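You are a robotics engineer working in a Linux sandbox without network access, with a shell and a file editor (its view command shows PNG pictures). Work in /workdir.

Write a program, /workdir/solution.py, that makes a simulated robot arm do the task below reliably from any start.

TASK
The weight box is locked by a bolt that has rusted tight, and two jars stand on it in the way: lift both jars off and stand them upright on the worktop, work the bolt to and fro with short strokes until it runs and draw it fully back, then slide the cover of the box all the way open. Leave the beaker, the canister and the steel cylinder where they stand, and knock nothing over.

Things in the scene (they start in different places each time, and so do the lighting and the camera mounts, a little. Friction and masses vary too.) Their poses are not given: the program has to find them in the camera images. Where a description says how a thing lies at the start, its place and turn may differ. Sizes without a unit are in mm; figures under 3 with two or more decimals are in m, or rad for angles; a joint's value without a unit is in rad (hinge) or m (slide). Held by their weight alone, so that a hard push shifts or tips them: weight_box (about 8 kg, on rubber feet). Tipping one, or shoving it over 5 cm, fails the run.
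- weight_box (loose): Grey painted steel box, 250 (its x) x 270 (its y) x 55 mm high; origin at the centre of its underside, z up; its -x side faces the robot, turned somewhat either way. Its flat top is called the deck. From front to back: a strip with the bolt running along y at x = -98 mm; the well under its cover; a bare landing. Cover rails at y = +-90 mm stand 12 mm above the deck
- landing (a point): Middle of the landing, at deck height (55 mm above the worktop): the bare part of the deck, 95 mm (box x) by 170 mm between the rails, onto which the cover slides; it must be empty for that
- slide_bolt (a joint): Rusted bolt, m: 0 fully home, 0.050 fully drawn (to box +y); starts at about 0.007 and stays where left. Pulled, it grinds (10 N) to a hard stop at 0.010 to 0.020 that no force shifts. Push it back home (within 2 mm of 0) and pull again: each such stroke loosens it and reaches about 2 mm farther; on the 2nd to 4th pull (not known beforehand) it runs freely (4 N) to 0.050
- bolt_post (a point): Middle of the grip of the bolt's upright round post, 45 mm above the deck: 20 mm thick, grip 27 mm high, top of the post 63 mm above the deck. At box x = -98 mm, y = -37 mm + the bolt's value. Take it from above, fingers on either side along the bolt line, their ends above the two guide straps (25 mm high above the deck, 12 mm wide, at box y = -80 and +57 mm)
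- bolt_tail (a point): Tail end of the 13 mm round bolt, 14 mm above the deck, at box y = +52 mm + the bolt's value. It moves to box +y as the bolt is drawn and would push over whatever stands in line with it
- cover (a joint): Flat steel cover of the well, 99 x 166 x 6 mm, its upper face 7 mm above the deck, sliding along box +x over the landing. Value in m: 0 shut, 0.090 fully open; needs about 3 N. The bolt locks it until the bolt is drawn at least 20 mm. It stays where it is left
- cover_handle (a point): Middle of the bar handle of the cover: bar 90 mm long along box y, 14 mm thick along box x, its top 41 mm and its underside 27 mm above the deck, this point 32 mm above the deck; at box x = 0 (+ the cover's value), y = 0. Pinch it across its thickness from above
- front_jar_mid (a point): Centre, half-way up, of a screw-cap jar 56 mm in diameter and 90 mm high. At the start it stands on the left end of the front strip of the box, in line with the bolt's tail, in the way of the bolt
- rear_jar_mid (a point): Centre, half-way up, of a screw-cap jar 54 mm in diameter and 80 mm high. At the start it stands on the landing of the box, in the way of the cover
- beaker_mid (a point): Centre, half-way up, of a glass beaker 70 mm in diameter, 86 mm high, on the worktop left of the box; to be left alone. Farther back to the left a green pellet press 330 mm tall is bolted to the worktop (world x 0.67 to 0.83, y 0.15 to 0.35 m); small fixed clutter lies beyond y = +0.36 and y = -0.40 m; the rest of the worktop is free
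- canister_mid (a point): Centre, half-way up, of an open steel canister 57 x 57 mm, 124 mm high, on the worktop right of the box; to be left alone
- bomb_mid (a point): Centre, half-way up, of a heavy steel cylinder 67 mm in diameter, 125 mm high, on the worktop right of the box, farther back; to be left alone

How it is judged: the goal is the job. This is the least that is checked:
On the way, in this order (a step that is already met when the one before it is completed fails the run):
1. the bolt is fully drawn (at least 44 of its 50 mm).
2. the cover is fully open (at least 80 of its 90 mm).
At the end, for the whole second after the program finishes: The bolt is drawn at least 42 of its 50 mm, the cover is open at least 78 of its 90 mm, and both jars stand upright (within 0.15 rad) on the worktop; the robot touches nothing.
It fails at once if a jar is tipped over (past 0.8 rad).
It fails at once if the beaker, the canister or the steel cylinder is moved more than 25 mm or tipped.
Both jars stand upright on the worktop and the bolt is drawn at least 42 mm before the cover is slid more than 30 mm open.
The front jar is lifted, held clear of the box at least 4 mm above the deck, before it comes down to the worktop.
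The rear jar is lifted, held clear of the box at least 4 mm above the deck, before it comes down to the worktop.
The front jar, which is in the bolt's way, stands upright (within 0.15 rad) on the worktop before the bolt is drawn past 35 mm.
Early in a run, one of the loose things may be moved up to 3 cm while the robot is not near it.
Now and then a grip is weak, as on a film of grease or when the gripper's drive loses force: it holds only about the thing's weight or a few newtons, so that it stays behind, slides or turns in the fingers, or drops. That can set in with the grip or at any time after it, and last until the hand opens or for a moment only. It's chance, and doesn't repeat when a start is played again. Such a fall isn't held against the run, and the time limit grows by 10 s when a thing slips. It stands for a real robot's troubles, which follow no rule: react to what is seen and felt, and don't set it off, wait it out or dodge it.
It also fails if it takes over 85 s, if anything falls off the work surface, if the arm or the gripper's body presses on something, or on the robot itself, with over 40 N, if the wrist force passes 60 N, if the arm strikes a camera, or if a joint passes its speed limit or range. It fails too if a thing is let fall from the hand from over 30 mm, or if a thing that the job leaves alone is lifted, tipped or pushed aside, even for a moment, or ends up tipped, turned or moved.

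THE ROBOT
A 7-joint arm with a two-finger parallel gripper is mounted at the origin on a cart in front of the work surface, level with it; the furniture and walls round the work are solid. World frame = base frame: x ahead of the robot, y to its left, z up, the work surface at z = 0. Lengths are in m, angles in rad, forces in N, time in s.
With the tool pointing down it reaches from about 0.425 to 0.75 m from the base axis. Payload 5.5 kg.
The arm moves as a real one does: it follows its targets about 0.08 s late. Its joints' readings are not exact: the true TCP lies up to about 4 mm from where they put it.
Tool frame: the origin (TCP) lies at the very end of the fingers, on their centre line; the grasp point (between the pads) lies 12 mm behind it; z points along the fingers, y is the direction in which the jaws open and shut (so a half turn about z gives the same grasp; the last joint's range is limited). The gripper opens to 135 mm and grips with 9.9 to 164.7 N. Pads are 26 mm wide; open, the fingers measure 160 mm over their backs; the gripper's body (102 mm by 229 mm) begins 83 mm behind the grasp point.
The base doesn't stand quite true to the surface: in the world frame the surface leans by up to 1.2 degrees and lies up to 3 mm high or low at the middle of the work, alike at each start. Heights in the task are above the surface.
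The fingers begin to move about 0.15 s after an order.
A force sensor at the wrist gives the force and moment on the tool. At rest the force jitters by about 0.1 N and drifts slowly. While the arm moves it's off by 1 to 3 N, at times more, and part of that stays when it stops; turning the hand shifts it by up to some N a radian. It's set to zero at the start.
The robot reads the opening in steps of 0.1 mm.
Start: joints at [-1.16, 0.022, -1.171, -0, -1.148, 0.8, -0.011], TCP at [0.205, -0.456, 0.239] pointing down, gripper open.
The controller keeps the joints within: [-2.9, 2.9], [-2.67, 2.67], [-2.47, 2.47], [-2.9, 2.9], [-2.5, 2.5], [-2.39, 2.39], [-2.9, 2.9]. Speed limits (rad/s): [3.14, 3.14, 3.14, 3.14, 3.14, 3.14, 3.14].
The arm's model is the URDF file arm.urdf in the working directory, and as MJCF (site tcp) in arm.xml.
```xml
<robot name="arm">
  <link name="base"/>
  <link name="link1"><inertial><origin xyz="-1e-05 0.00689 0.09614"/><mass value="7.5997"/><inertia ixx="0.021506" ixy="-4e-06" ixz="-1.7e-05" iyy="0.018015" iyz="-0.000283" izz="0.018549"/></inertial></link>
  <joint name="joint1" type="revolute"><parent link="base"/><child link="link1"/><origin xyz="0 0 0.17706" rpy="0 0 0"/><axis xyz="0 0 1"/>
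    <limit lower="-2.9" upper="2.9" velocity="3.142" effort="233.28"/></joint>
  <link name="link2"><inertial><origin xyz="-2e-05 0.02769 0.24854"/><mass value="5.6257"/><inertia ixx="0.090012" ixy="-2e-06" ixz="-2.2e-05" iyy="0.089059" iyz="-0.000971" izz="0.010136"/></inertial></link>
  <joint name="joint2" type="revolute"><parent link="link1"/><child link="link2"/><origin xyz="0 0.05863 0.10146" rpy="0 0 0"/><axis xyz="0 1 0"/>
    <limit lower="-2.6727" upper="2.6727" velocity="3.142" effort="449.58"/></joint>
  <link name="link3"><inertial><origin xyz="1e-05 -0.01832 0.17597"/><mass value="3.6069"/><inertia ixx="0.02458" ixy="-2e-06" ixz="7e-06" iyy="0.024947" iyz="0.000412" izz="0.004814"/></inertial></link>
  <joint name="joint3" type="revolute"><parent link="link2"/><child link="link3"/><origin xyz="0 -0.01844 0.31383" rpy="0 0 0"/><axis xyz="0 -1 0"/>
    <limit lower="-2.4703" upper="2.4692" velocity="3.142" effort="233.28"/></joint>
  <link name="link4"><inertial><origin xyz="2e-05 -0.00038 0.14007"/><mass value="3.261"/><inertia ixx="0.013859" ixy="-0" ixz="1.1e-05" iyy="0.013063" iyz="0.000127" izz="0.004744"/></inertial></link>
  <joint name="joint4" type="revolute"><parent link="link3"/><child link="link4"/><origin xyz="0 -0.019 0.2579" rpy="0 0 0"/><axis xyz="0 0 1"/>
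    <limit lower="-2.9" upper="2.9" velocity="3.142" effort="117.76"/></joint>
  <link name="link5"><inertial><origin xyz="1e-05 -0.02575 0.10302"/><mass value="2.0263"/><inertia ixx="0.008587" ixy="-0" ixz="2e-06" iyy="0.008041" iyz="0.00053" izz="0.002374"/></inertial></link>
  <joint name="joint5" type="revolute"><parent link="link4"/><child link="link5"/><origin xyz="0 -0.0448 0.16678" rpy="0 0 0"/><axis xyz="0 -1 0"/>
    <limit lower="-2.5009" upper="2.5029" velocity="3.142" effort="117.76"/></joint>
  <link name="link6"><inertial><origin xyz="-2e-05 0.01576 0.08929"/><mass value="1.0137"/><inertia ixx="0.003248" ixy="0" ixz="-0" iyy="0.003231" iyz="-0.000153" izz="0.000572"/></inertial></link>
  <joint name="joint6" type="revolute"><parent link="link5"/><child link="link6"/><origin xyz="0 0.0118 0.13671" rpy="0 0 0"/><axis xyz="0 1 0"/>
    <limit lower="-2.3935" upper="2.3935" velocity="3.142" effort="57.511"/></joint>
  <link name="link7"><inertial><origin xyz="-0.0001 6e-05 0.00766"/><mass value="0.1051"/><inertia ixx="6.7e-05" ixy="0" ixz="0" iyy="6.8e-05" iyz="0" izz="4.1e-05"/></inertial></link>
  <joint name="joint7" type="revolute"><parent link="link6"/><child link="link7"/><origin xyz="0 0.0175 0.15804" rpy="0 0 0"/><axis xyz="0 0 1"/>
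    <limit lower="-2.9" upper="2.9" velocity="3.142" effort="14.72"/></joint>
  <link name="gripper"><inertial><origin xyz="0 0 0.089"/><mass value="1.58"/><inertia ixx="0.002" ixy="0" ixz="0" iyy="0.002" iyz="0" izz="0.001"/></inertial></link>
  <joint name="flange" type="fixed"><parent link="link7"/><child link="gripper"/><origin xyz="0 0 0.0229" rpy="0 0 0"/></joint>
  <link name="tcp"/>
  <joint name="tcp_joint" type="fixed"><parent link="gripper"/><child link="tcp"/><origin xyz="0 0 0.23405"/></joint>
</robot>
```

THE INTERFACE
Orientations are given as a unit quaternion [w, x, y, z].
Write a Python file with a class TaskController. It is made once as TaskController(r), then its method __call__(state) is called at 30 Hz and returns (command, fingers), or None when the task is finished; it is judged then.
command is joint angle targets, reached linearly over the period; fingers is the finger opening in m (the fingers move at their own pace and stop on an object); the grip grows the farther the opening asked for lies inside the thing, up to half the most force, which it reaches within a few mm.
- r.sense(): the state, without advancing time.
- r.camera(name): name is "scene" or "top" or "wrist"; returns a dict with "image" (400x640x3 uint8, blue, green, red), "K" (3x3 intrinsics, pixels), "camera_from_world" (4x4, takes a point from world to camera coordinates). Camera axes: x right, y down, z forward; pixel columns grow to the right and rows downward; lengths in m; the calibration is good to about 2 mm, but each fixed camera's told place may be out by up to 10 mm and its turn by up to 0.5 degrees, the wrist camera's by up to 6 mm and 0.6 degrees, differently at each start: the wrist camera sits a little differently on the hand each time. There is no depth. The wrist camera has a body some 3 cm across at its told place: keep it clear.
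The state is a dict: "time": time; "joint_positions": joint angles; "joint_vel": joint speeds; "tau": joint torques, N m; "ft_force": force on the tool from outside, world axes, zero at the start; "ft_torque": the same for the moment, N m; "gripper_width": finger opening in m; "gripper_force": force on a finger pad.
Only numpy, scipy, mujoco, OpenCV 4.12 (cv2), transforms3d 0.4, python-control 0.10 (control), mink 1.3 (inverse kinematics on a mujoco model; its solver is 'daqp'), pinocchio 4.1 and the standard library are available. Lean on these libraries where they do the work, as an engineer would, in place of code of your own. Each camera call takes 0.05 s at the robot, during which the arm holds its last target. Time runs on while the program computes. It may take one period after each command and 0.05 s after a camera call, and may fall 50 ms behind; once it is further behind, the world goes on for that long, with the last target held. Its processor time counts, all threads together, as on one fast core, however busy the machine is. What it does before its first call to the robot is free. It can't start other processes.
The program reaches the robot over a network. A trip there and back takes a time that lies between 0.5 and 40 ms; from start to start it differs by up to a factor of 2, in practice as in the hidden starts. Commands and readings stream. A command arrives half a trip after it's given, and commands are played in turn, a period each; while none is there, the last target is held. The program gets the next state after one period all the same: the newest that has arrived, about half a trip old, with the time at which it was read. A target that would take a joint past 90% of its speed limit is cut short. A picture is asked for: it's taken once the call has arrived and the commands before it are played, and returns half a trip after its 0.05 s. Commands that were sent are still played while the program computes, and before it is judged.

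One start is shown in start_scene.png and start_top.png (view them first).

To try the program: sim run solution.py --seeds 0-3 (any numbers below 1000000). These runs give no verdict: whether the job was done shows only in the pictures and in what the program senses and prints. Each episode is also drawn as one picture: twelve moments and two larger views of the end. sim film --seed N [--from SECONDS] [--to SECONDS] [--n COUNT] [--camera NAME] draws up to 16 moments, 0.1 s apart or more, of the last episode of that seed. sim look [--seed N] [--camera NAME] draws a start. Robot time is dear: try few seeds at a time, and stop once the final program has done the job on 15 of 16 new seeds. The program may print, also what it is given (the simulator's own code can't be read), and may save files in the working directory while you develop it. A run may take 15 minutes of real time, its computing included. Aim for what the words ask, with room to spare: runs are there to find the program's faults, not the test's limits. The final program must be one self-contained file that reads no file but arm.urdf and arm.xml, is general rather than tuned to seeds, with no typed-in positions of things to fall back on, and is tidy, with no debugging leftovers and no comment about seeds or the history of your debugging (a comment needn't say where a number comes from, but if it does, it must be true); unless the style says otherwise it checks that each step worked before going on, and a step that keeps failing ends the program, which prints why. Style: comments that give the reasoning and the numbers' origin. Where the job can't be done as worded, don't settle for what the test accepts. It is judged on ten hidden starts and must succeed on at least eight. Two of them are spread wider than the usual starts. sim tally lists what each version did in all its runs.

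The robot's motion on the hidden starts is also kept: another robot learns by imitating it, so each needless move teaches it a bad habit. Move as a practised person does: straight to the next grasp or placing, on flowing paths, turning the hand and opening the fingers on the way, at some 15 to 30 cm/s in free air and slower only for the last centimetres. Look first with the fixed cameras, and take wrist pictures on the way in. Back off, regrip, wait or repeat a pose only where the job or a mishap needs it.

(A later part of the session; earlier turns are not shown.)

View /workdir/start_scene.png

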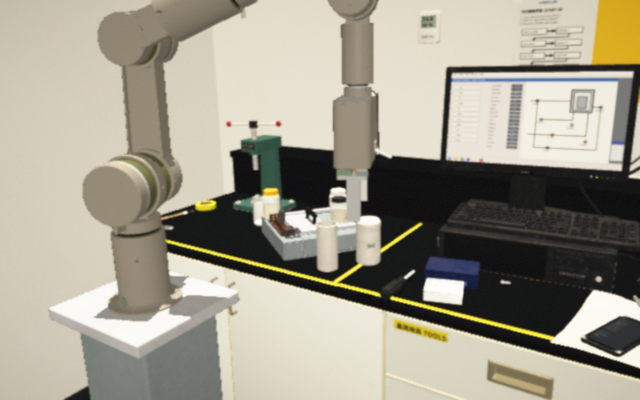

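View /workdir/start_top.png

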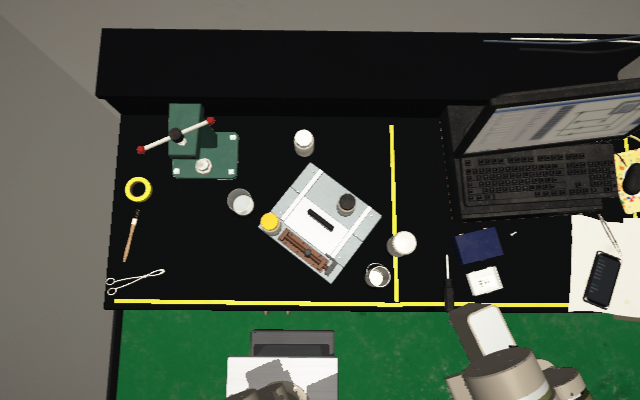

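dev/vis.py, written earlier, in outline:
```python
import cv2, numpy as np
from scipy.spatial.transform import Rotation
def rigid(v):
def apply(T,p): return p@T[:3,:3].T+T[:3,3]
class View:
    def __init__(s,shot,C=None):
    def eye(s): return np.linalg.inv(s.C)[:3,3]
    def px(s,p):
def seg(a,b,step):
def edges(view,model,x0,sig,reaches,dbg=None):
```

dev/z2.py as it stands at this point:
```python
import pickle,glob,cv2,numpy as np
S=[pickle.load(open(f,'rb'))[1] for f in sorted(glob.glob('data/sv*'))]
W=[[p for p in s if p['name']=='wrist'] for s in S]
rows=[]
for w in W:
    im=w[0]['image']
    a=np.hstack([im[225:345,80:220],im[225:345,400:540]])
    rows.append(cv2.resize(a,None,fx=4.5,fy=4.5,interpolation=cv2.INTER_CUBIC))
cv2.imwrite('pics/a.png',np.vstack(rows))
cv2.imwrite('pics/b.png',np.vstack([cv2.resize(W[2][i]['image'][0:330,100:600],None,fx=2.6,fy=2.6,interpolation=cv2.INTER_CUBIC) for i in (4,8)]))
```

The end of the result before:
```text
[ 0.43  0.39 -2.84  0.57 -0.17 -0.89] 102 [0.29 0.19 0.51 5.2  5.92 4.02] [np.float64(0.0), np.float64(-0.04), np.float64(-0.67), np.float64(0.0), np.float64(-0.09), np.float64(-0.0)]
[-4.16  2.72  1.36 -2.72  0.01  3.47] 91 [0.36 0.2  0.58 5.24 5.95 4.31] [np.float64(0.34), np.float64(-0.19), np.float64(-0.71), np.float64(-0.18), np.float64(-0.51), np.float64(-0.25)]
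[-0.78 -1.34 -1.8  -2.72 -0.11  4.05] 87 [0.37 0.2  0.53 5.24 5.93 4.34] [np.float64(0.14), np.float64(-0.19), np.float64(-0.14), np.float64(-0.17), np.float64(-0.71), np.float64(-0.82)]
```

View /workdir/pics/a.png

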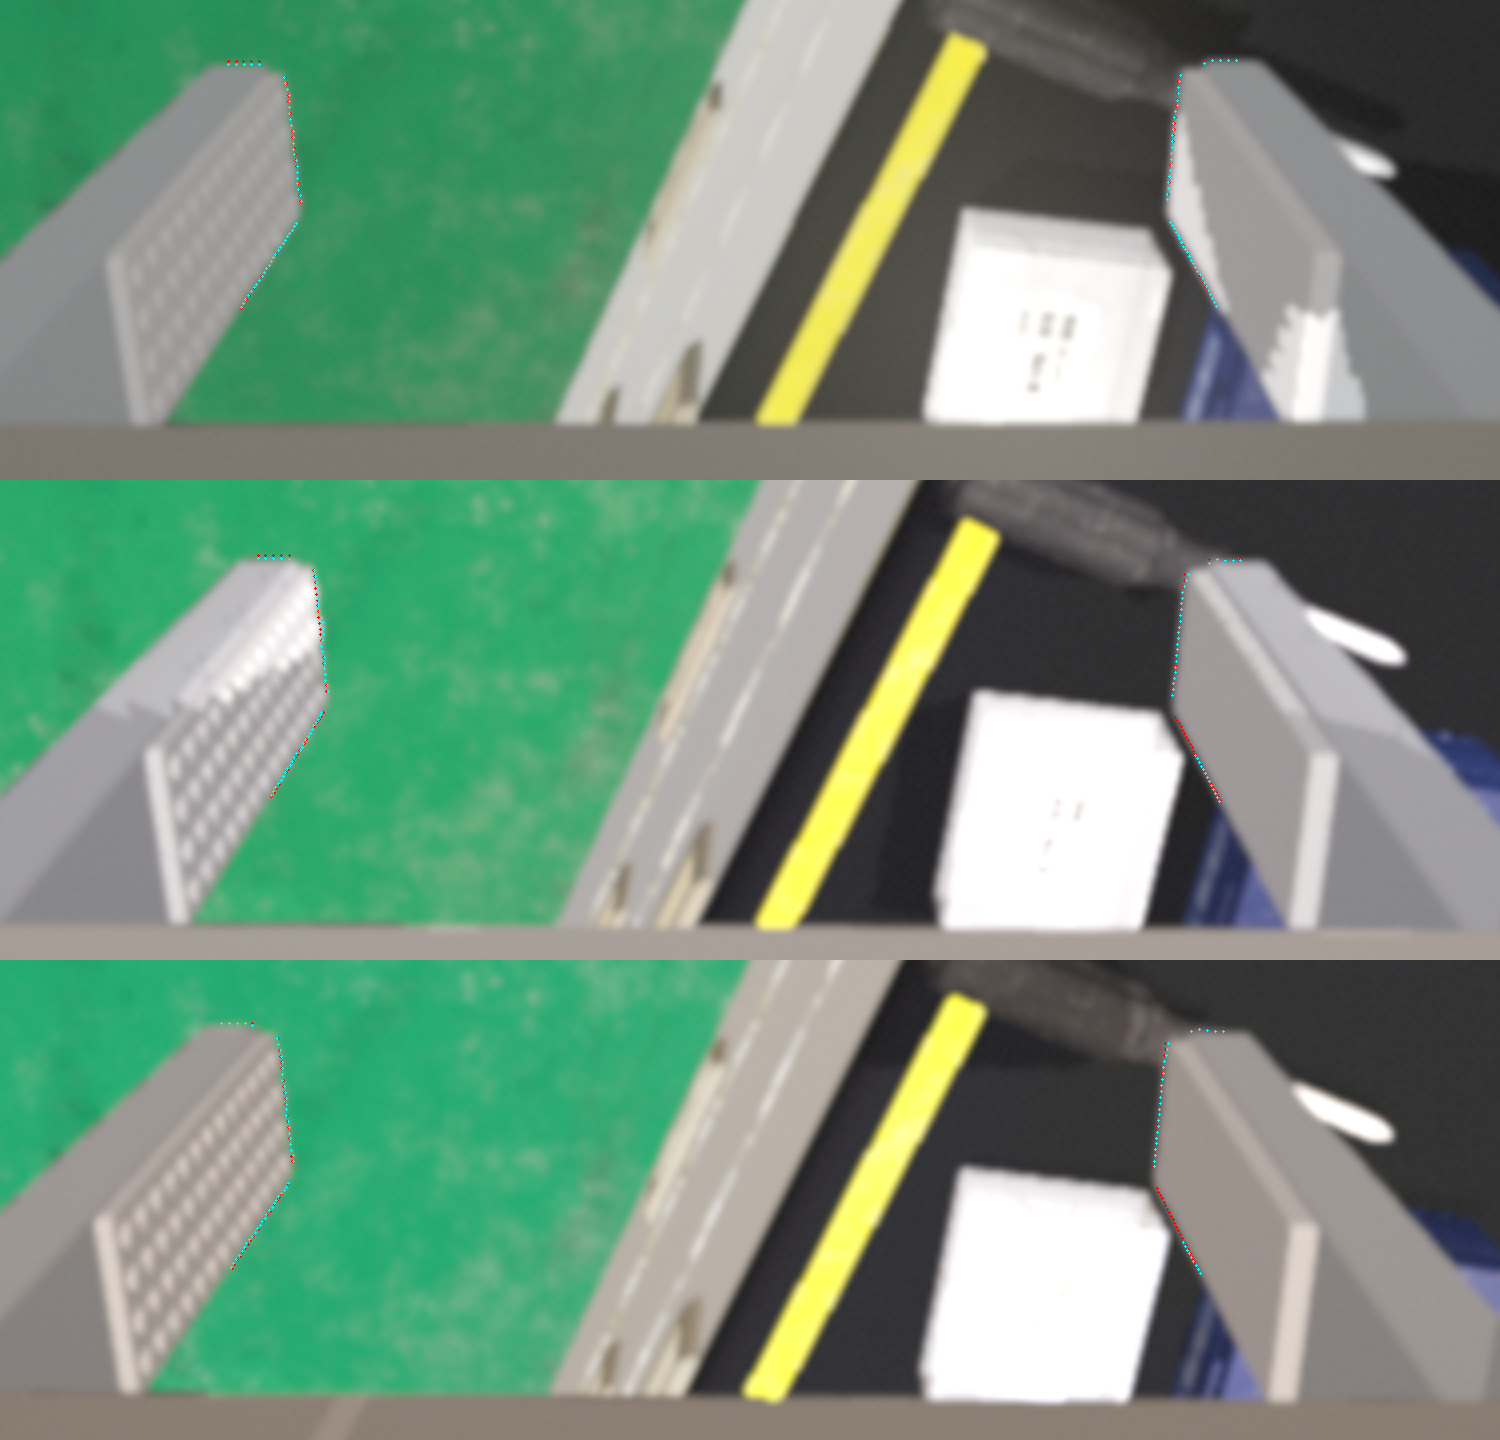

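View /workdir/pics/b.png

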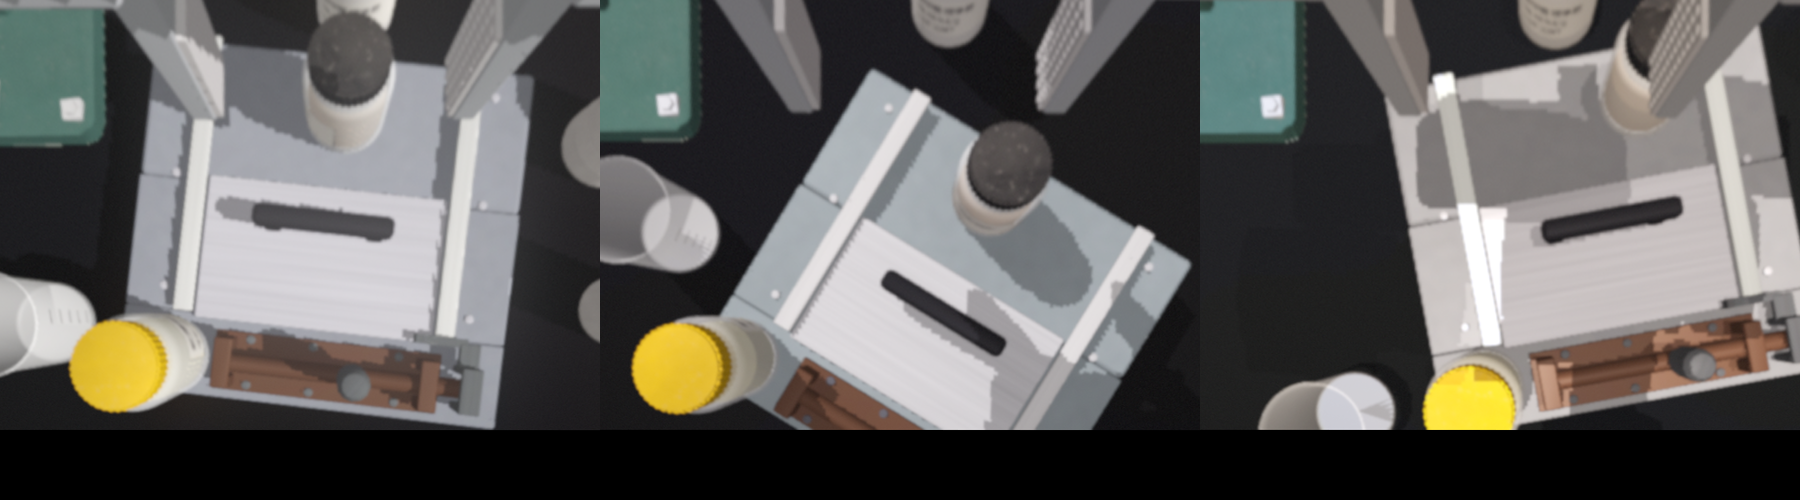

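```bash
cd /workdir; cat > dev/vis.py <<'E'
import cv2
import numpy as np

cv2.setNumThreads(1)
DECK = 0.055
BOX_HALF = np.array([0.125, 0.135])
PLATE = ((-0.118, -0.078), (-0.088, 0.066), DECK + 0.003)
FOOT = 0.003
HANDLE_Z = DECK + 0.034

def rigid(v):
    T = np.eye(4)
    T[:3, :3] = cv2.Rodrigues(np.array(v[3:6], float))[0]
    T[:3, 3] = v[:3]
    return T

def apply(T, p):
    return np.asarray(p) @ T[:3, :3].T + T[:3, 3]

def block(xs, ys, zs):
    return np.array([(x, y, z) for x in xs for y in ys for z in zs])

def ring(centre, radius, n=24):
    a = np.linspace(0, 2 * np.pi, n, endpoint=False)
    return centre + radius * np.c_[np.cos(a), np.sin(a), 0 * a]

def fill_hull(image, points, value):
    cv2.fillConvexPoly(image, cv2.convexHull(np.round(points * 8).astype(np.int32)), value, shift=3)

class View:
    def __init__(self, image, K, camera_from_world):
        self.K, self.C = K, camera_from_world
        self.image = image
        self.eye = np.linalg.inv(self.C)[:3, 3]
        b, g, r = cv2.split(image.astype(np.float32))
        self.light = (b + g + r) / 3
        self.white = np.minimum(np.minimum(b, g), r)
        self.rust = (r - g) / (r + g + 30)
        self.yellow = (np.minimum(r, g) - b) / (g + b + 30)

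    def pixels(self, points):
        q = apply(self.C, points) @ self.K.T
        return q[..., :2] / q[..., 2:]

    def hide(self, solids):
        mask = np.zeros(self.light.shape, np.uint8)
        for corners in solids:
            fill_hull(mask, self.pixels(corners), 1)
        for channel in (self.light, self.white, self.rust, self.yellow):
            channel[mask > 0] = np.nan

class Plan:
    """level grid"""
    def __init__(self, view, centre, half, cell):
        self.view, self.cell, self.n = view, cell, int(half / cell)
        self.centre = np.array(centre, float)
        corner = self.centre - [self.n * cell, self.n * cell, 0]
        A = np.array([[cell, 0, corner[0]], [0, cell, corner[1]], [0, 0, corner[2]], [0, 0, 1]])
        self.H = view.K @ view.C[:3] @ A

    def warp(self, channel):
        size = 2 * self.n + 1
        return cv2.warpPerspective(channel, self.H, (size, size), flags=cv2.INTER_LINEAR | cv2.WARP_INVERSE_MAP, borderValue=np.nan)

    def cells(self, points):
        eye = self.view.eye
        p = eye + (points - eye) * (self.centre[2] - eye[2]) / (points[:, 2:] - eye[2])
        return (p - self.centre)[:, :2] / self.cell

def slide(feature, template, cell):
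    score = cv2.matchTemplate(np.nan_to_num(feature), template, cv2.TM_CCORR)
    _, best, _, at = cv2.minMaxLoc(score)
    return best, (np.array(at) - score.shape[0] // 2) * cell

def edge(a, b, outward, step):
    a, b = np.array(a, float), np.array(b, float)
    n = max(2, round(np.linalg.norm(b - a) / step))
    points = a + (b - a) * ((np.arange(n) + 0.5) / n)[:, None]
    return np.hstack([points, np.tile(np.r_[(b - a) / np.linalg.norm(b - a), outward], (n, 1))])

DBG = []
def fit_edges(view, pose, outlines, sigma, reaches):
    model = np.vstack([o[2] for o in outlines])
    ends = np.cumsum([len(o[2]) for o in outlines])[:-1]
    points, rows = model[:, :3], np.arange(len(model))
    prior = np.diag(1 / np.square(sigma))
    x = np.zeros(6)
    project = lambda x, p=points: view.pixels(apply(pose @ rigid(x), p))
    for reach in reaches:
        uv = project(x)
        normal = (project(x, points + 1e-3 * model[:, 3:6]) - uv)[:, ::-1] * [1, -1]
        normal /= np.linalg.norm(normal, axis=1, keepdims=True)
        normal *= np.sign(((project(x, points + 1e-3 * model[:, 6:]) - uv) * normal).sum(1, keepdims=True))
        k = np.arange(-reach - 3, reach + 4)
        lines = np.split((uv[:, None] + normal[:, None] * k[:, None]).astype(np.float32), ends)
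        slope, right = [], []
        for (channel, test, _), line in zip(outlines, lines):
            profile = cv2.remap(channel, line, None, cv2.INTER_LINEAR, borderValue=np.nan)
            slope.append(np.nan_to_num(np.abs(profile[:, :-2] - profile[:, 2:])))
            right.append(test(profile[:, :-6], profile[:, 6:]))
        slope, right = np.vstack(slope), np.vstack(right)
        mid = slope[:, 2:-2]
        score = (right & (mid >= slope[:, 1:-3]) & (mid >= slope[:, 3:-1])) * np.sqrt(mid) * np.exp(-0.5 * (k[3:-3] / reach) ** 2)
        at = score.argmax(1)
        found = score[rows, at] > 0
        peak = slope[rows[:, None], at[:, None] + np.arange(5)]
        peak = np.maximum(peak - 0.4 * peak[:, 2:3], 0) + 1e-9
        offset = k[3:-3][at] + peak @ np.arange(-2, 3) / peak.sum(1)
        J = np.stack([((project(x + e) - uv) * normal).sum(1) / 1e-5 for e in 1e-5 * np.eye(6)], 1)
        dx = np.zeros(6)
        for scale in np.maximum(reach * np.array([1, 0.5, 0.3, 0.3]), 1.0):
            weight = found / (1 + ((offset - J @ dx) / scale) ** 2) ** 2 / 2.0 ** 2
            information = J.T @ (J * weight[:, None]) + prior
            dx = np.linalg.solve(information, J.T @ (weight * offset) - prior @ x)
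        x = x + dx
    DBG.append((uv + normal * (J @ dx)[:, None], uv + normal * offset[:, None], found, offset - J @ dx))
    return pose @ rigid(x), int((found & (np.abs(offset - J @ dx) < 1.5)).sum()), np.sqrt(np.diag(np.linalg.inv(information)))

def calibrate_mount(shot, tool, width):
    view = View(shot["image"], shot["K"], shot["camera_from_world"] @ tool)
    h = width / 2
    pads = [edge(np.multiply(a, k), np.multiply(b, k), np.multiply(out, k), 0.001)
            for k in ((1, 1, 1), (1, -1, 1))
            for a, b, out in (((-0.011, h, 0), (0.011, h, 0), (0, -1, 0)),
                              ((-0.013, h, -0.002), (-0.013, h, -0.026), (-1, 0, 0)),
                              ((0.013, h + 0.003, 0), (0.013, h + 0.009, 0), (1, 0, 0)))]
    grey = (view.white, lambda a, b: (a > 1.4 * b) & (a > b + 25), np.vstack(pads))
    pose, hits, _ = fit_edges(view, np.eye(4), [grey], [0.004] * 3 + [0.005] * 3, (14, 6, 3))
    return view.C @ pose @ np.linalg.inv(view.C), view.C @ pose, hits

def hand_solids(tool, width):
    h = width / 2
    solids = [block((-0.015, 0.016), (s * (h - 0.002), s * (h + 0.015)), (0.002, -0.09)) for s in (1, -1)]
    return [apply(tool, s) for s in solids + [block((-0.05, 0.017), (-0.15, 0.15), (-0.068, -0.095))]]

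def search_box(view, guess, span, turns, cover=0.0):
    cell, n = 0.004, 60
    plan = Plan(view, apply(guess, (0, 0, DECK)), n * cell + span, cell)
    feature = np.dstack([np.clip((plan.warp(view.light) - 65) / 15, -1, 1), np.clip((plan.warp(view.rust) - 0.12) / 0.04, 0, 1)])
    best = []
    for turn in turns:
        pose = guess @ rigid([0, 0, 0, 0, 0, turn])
        light, rust = np.zeros((2, 2 * n + 1, 2 * n + 1), np.float32)
        for image, value, xs, ys, zs in (
                (light, -1, (-0.145, 0.145), (-0.155, 0.155), (0, DECK)),
                (light, 1, (-0.125, 0.125), (-0.135, 0.135), (0, DECK)),
                (light, 0, (-0.105, 0.105), (-0.115, 0.115), (DECK,)),
                (light, -2, (cover - 0.007, cover + 0.007), (-0.045, 0.045), (HANDLE_Z,)),
                (rust, 3, *PLATE[:2], (DECK + 0.008,))):
            fill_hull(image, plan.cells(apply(pose, block(xs, ys, zs))) + n, value)
        score, shift = slide(feature, np.dstack([light, rust]), cell)
        pose[:2, 3] += shift
        best.append((score, pose))
    return max(best, key=lambda b: b[0])[1]

def fit_box(view, pose, sigma, reaches, cover=0.0):
    eye = apply(np.linalg.inv(pose), view.eye)
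    hx, hy = BOX_HALF
    walls, plate, bar = [], [], []
    for s in (1, -1):
        z = FOOT if s * eye[0] > hx else DECK
        walls.append(edge((s * hx, -hy, z), (s * hx, hy, z), (s, 0, 0), 0.005))
        z = FOOT if s * eye[1] > hy else DECK
        walls.append(edge((-hx, s * hy, z), (hx, s * hy, z), (0, s, 0), 0.005))
    (x0, x1), (y0, y1), z = PLATE
    for x, s in ((x0, -1), (x1, 1)):
        zz = DECK if s * (eye[0] - x) > 0 else z
        plate.append(edge((x, y0 + 0.02, zz), (x, y1 - 0.02, zz), (s, 0, 0), 0.005))
    sight = eye - (cover, 0, HANDLE_Z)
    across = np.array([sight[2], 0, -sight[0]]) / np.hypot(sight[0], sight[2])
    for s in (1, -1):
        c = (cover, 0, HANDLE_Z) + s * 0.007 * across
        bar.append(edge(c - (0, 0.025, 0), c + (0, 0.025, 0), s * across, 0.004))
    return fit_edges(view, pose, [
        (view.light, lambda a, b: (a > 1.4 * b + 5) & (b < 70), np.vstack(walls)),
        (view.rust, lambda a, b: (a > 0.11) & (b < a - 0.08), np.vstack(plate)),
        (view.light, lambda a, b: (b > 1.5 * a) & (a < 110), np.vstack(bar))], sigma, reaches)

def draw(im,dbg,z=2):
    im=cv2.resize(im,None,fx=z,fy=z,interpolation=cv2.INTER_CUBIC)
    for m,e,ok,res in dbg:
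        for a,b,o in zip(m,e,ok):
            cv2.circle(im,tuple(((a+.5)*z).astype(int).tolist()),1,(0,0,255),-1)
            if o: cv2.circle(im,tuple(((b+.5)*z).astype(int).tolist()),1,(255,255,0),-1)
    return im
E
cat > dev/t2.py <<'E'
import sys;sys.path.insert(0,'dev')
from vis import *
import pickle,glob,mujoco,time
np.set_printoptions(precision=1,suppress=True,linewidth=160)
m=mujoco.MjModel.from_xml_path('arm.xml');D=mujoco.MjData(m)
def fk(q):
    D.qpos[:]=q;mujoco.mj_kinematics(m,D)
    T=np.eye(4);T[:3,:3]=D.site_xmat[0].reshape(3,3);T[:3,3]=D.site_xpos[0];return T
def show(T): return np.r_[T[:3,3]*1e3,np.degrees([T[0,2],T[1,2],np.arctan2(T[1,0],T[0,0])])*10]
S=[pickle.load(open(f,'rb'))[1] for f in sorted(glob.glob('data/sv*'))]
ims=[];rect=[]
for s in S:
    p=s[0];v=View(p['image'],p['K'],p['camera_from_world']);t=time.time()
    B=search_box(v,rigid([.58,0,0,0,0,0]),.2,np.radians(np.arange(-60,61,5)));DBG.clear()
    B,n,sd=fit_box(v,B,[.02,.02,1e-4,1e-4,1e-4,.1],(5,3,2));print('top',show(B),n,time.time()-t)
    w=[p for p in s if p['name']=='wrist']
    fix,M,n=calibrate_mount(w[0],fk(w[0]['st']['joint_positions']),w[0]['st']['gripper_width'])
    for i,p in enumerate(w[1:],1):
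        t=time.time();DBG.clear()
        v=View(p['image'],p['K'],fix@p['camera_from_world']);v.hide(hand_solids(np.linalg.inv(v.C)@M,p['st']['gripper_width']))
        b=search_box(v,B,.06,[0]);c=show(b)
        b,n,sd=fit_box(v,b,[.02,.02,.004,.012,.012,.1],(12,6,3,3));print(i,c[:2],show(b),n,sd*1e3,round(time.time()-t,3))
        im=p['image'].copy();im[np.isnan(v.light)]//=2
        if s is S[1]: ims.append(draw(im,DBG,1.5))
        if i in(2,8):
            xs=.14-np.arange(560)*.0005;ys=.15-np.arange(600)*.0005
            G=np.stack(np.broadcast_arrays(xs[:,None],ys[None],DECK),-1)
            rect.append(cv2.remap(v.image,v.pixels(apply(b,G)).astype(np.float32),None,cv2.INTER_CUBIC))
cv2.imwrite('pics/a.png',np.vstack([np.hstack(ims[i:i+2])[:500] for i in range(0,8,2)]))
cv2.imwrite('pics/b.png',np.vstack([np.hstack(rect[::2]),np.hstack(rect[1::2])]))
E
python dev/t2.py
```

View /workdir/pics/a.png

View /workdir/pics/b.png

```text
top [588.7 -38.   -0.   -0.    0.  -69.4] 266 0.09434866905212402
1 [584.7 -30. ] [587.5 -26.3  -6.6   6.3   4.5 -64.7] 170 [0.6 0.6 1.3 9.3 7.3 4.2] 0.01
2 [588.7 -26. ] [588.5 -26.6  -6.5   2.5   1.7 -64.9] 157 [ 0.4  0.4  1.2 11.2  7.2  3.5] 0.011
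3 [588.7 -30. ] [588.7 -27.4  -6.7   0.9   2.6 -66.9] 172 [ 0.5  0.3  0.7 10.8  7.5  3.1] 0.01
4 [592.7 -26. ] [588.9 -27.8  -6.8   1.7   3.3 -66.8] 194 [0.3 0.2 0.5 9.6 5.1 2.7] 0.011
5 [588.7 -22. ] [588.2 -25.8  -6.5   2.4   2.6 -65.7] 161 [0.3 0.4 0.7 8.  5.6 2.7] 0.011
6 [584.7 -22. ] [587.5 -25.8  -7.3   2.    3.9 -65.8] 177 [0.2 0.3 0.5 5.4 4.5 2.3] 0.012
7 [588.7 -22. ] [588.7 -25.2  -3.2  -0.2   0.5 -65.5] 130 [ 0.4  0.8  1.8 11.5  6.7  3.2] 0.011
8 [588.7 -22. ] [587.9 -23.5   0.3   0.7   1.1 -64.3] 99 [ 0.9  1.9  3.4 11.7  7.6  4.5] 0.011
top [ 516.3  -44.7   -0.    -0.     0.  -316.8] 263 0.1280808448791504
1 [524.3 -36.7] [ 524.8  -37.9   -1.9   -4.8   -7.  -308.2] 179 [0.5 0.6 1.  6.7 8.4 4. ] 0.015
2 [524.3 -40.7] [ 526.1  -39.7   -6.4   -0.6    3.2 -313.8] 174 [0.4 0.7 0.7 8.1 6.6 3.7] 0.016
3 [528.3 -40.7] [ 528.3  -40.2   -5.8   -3.6   -1.1 -317.4] 150 [0.3 0.4 0.6 9.3 6.1 3.9] 0.011
4 [524.3 -44.7] [ 526.7  -42.4   -7.     0.1    2.5 -313.2] 153 [0.3 0.3 0.5 8.2 5.3 3.1] 0.011
5 [528.3 -44.7] [ 524.8  -43.2   -6.    -2.2    5.6 -305.2] 145 [0.3 0.7 0.7 8.  4.8 3.8] 0.015
6 [528.3 -44.7] [ 524.2  -42.7   -6.6   -0.9    5.  -314.7] 191 [0.3 0.3 0.4 7.2 4.4 2.8] 0.014
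7 [524.3 -40.7] [ 523.8  -40.1   -2.1    2.4    1.  -331.5] 130 [ 0.5  0.5  1.1 11.3  6.8  3.5] 0.013
8 [528.3 -40.7] [ 527.2  -40.7   -5.5    0.4   -0.9 -313.1] 152 [ 0.4  0.6  1.3 10.7  5.2  2.9] 0.016
top [591.2 -87.9  -0.    0.    0.  102.7] 215 0.09163212776184082
1 [587.2 -79.9] [588.4 -78.2  -4.1   5.1   5.  109.5] 141 [ 0.7  0.6  1.5 10.4  8.1  4.9] 0.01
2 [587.2 -79.9] [588.6 -80.2  -5.2   4.9   3.1 107.5] 168 [ 0.4  0.4  1.  11.3  7.1  4. ] 0.01
3 [591.2 -79.9] [589.7 -80.6  -5.    3.6   1.9 106.3] 186 [ 0.4  0.3  0.7 10.1  6.8  2.9] 0.01
4 [591.2 -79.9] [589.4 -81.8  -5.5   2.6   6.1 106.8] 210 [0.2 0.3 0.5 7.5 4.6 2.6] 0.01
5 [587.2 -79.9] [588.5 -81.   -6.2   3.3   4.6 112.2] 162 [0.3 0.3 0.5 8.5 4.8 3.7] 0.009
6 [587.2 -83.9] [587.7 -81.2  -6.7   3.7   5.7 107.7] 145 [0.2 0.6 0.6 7.9 4.6 3.8] 0.009
7 [587.2 -79.9] [587.4 -81.4  -4.8   5.    1.7 102. ] 180 [0.3 0.4 1.  9.  5.4 3.2] 0.009
8 [591.2 -83.9] [589.2 -81.6  -4.4   5.4  -1.5 108.2] 130 [ 0.4  0.6  1.5 11.1  7.2  4. ] 0.01
```

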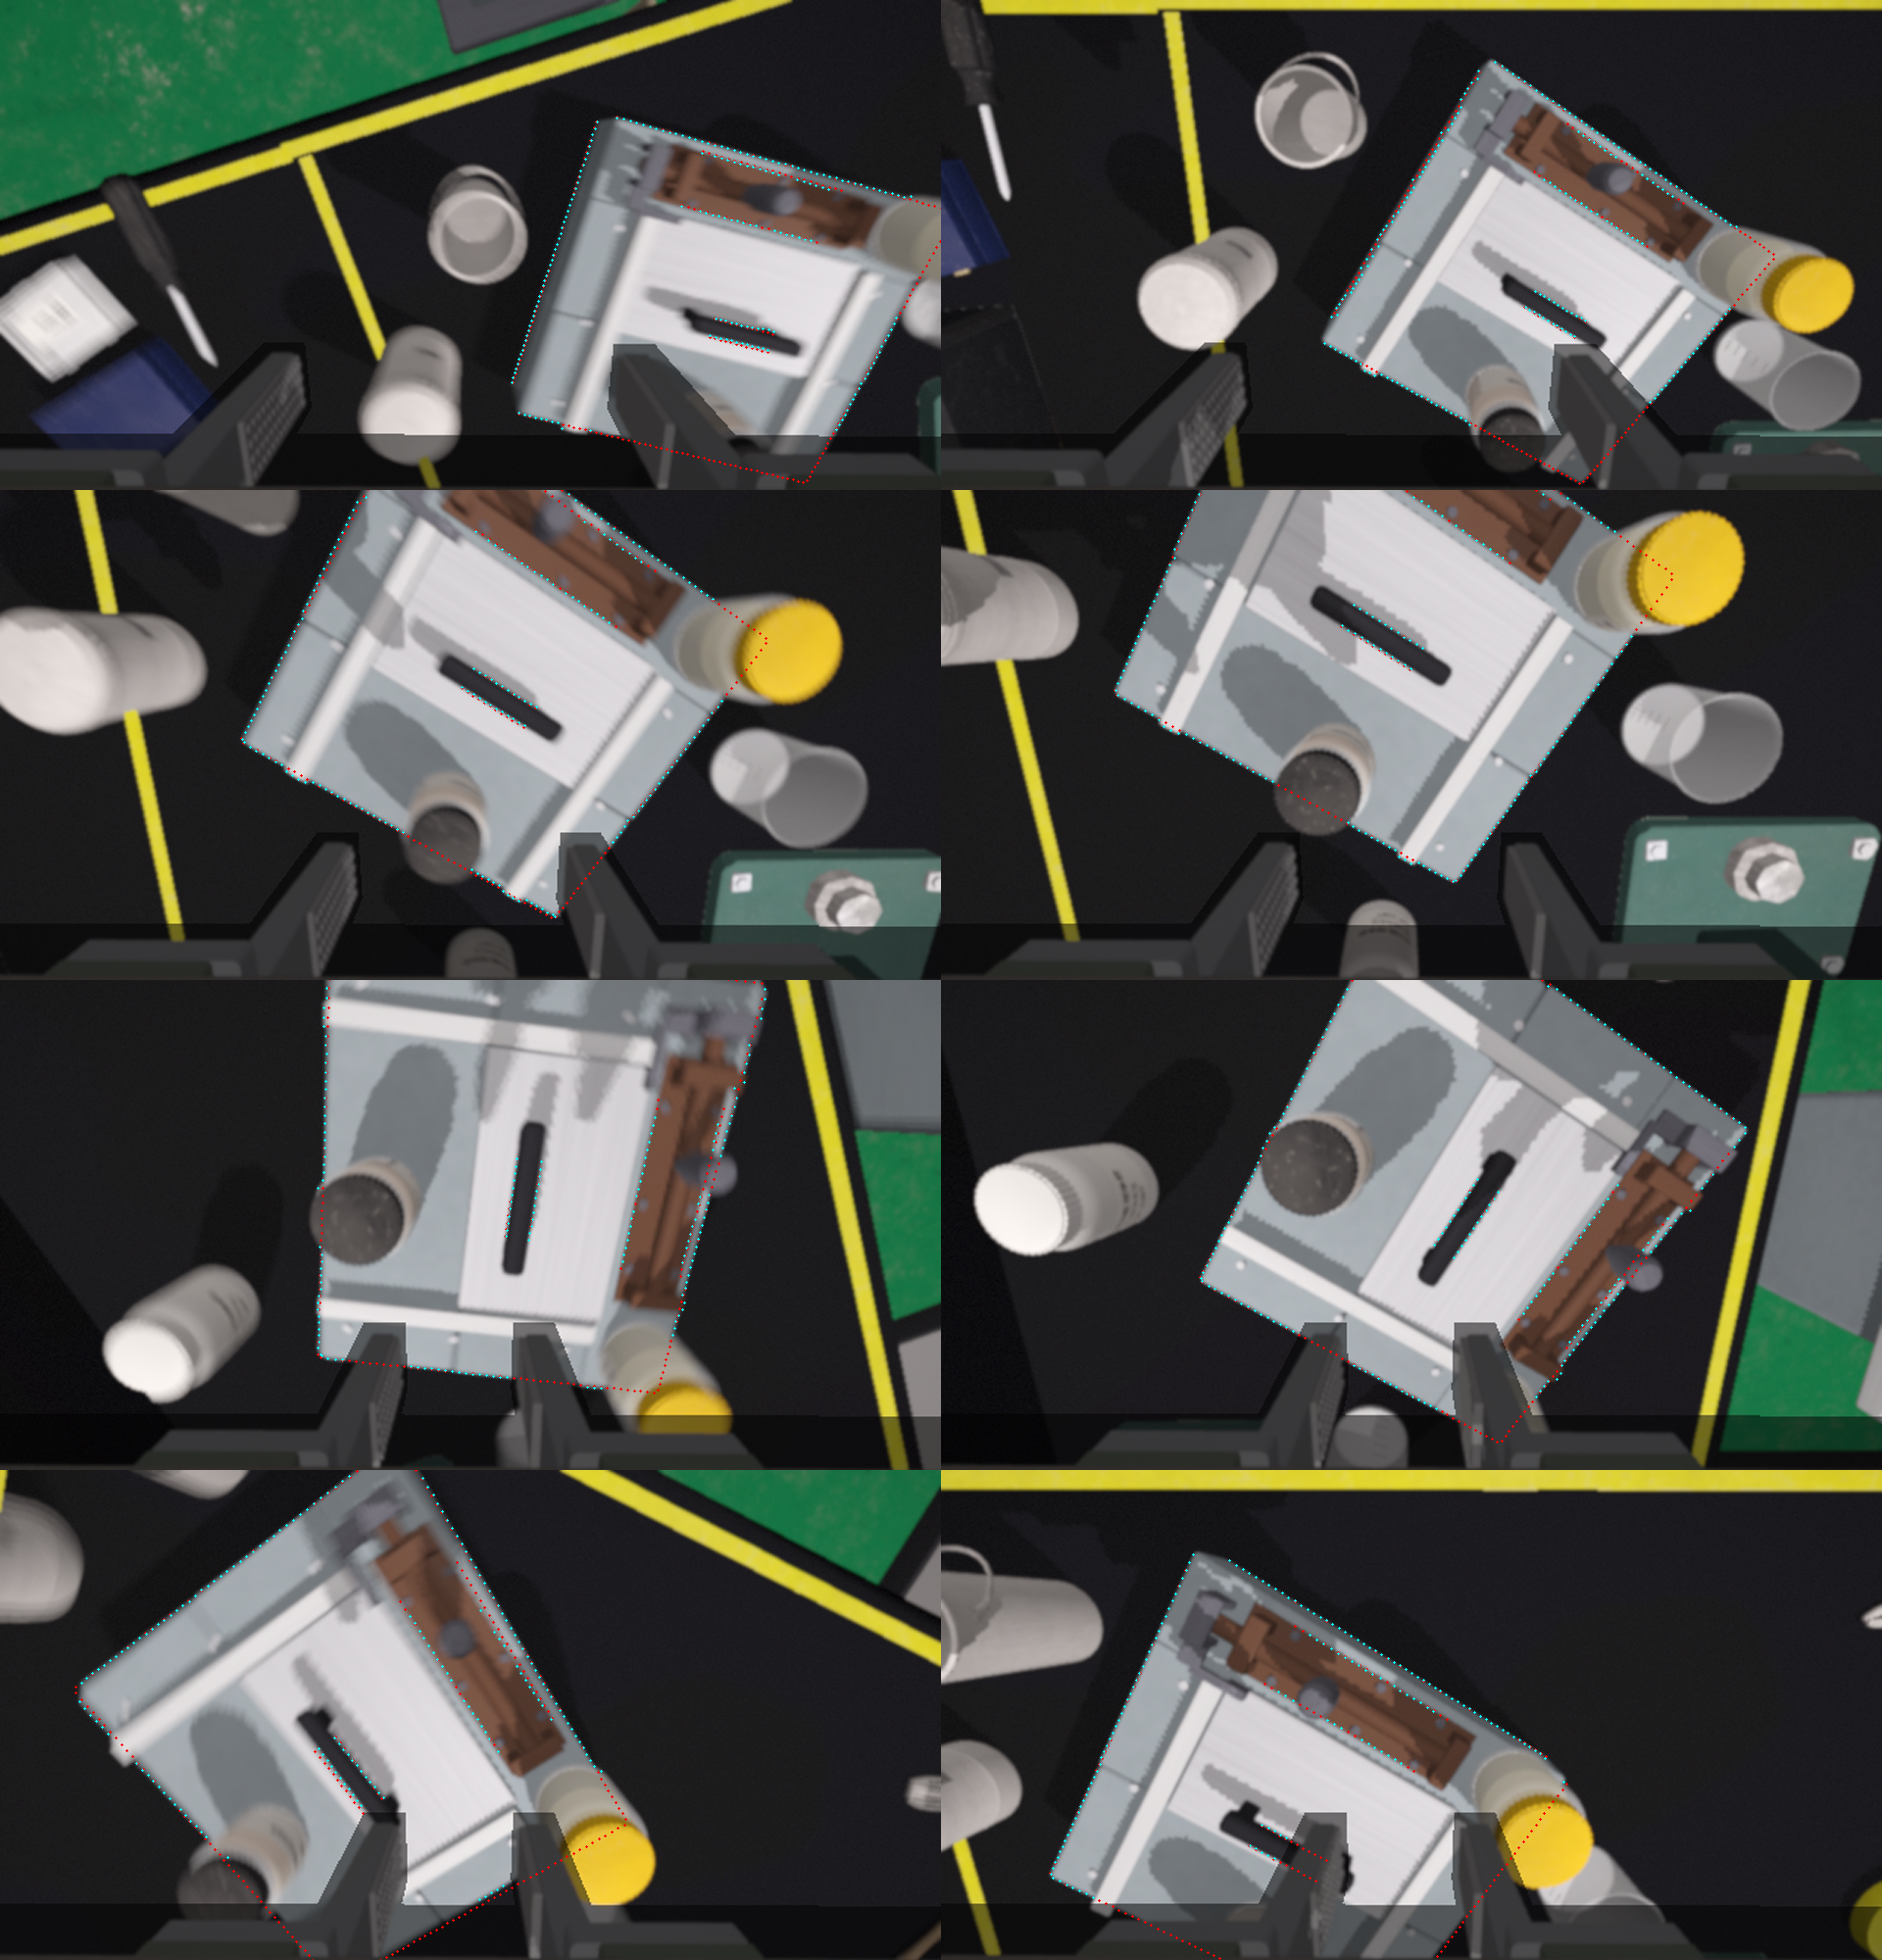

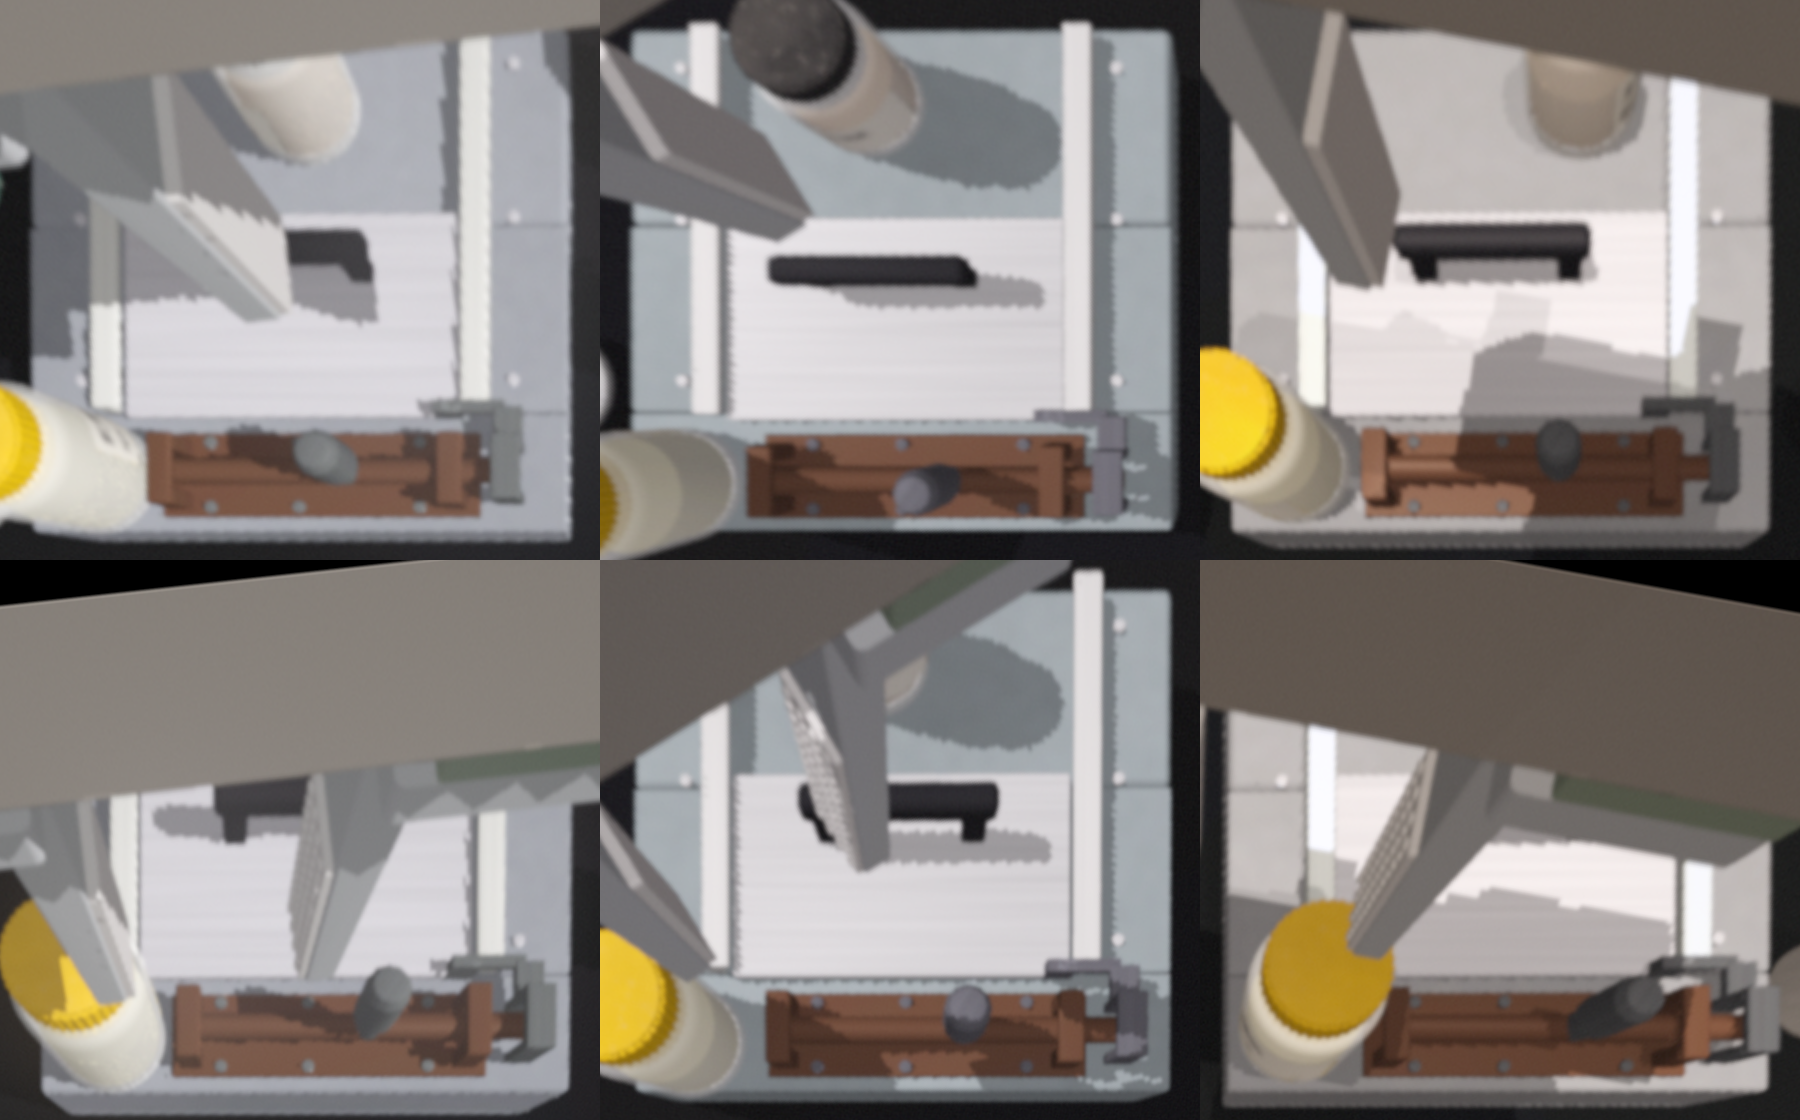

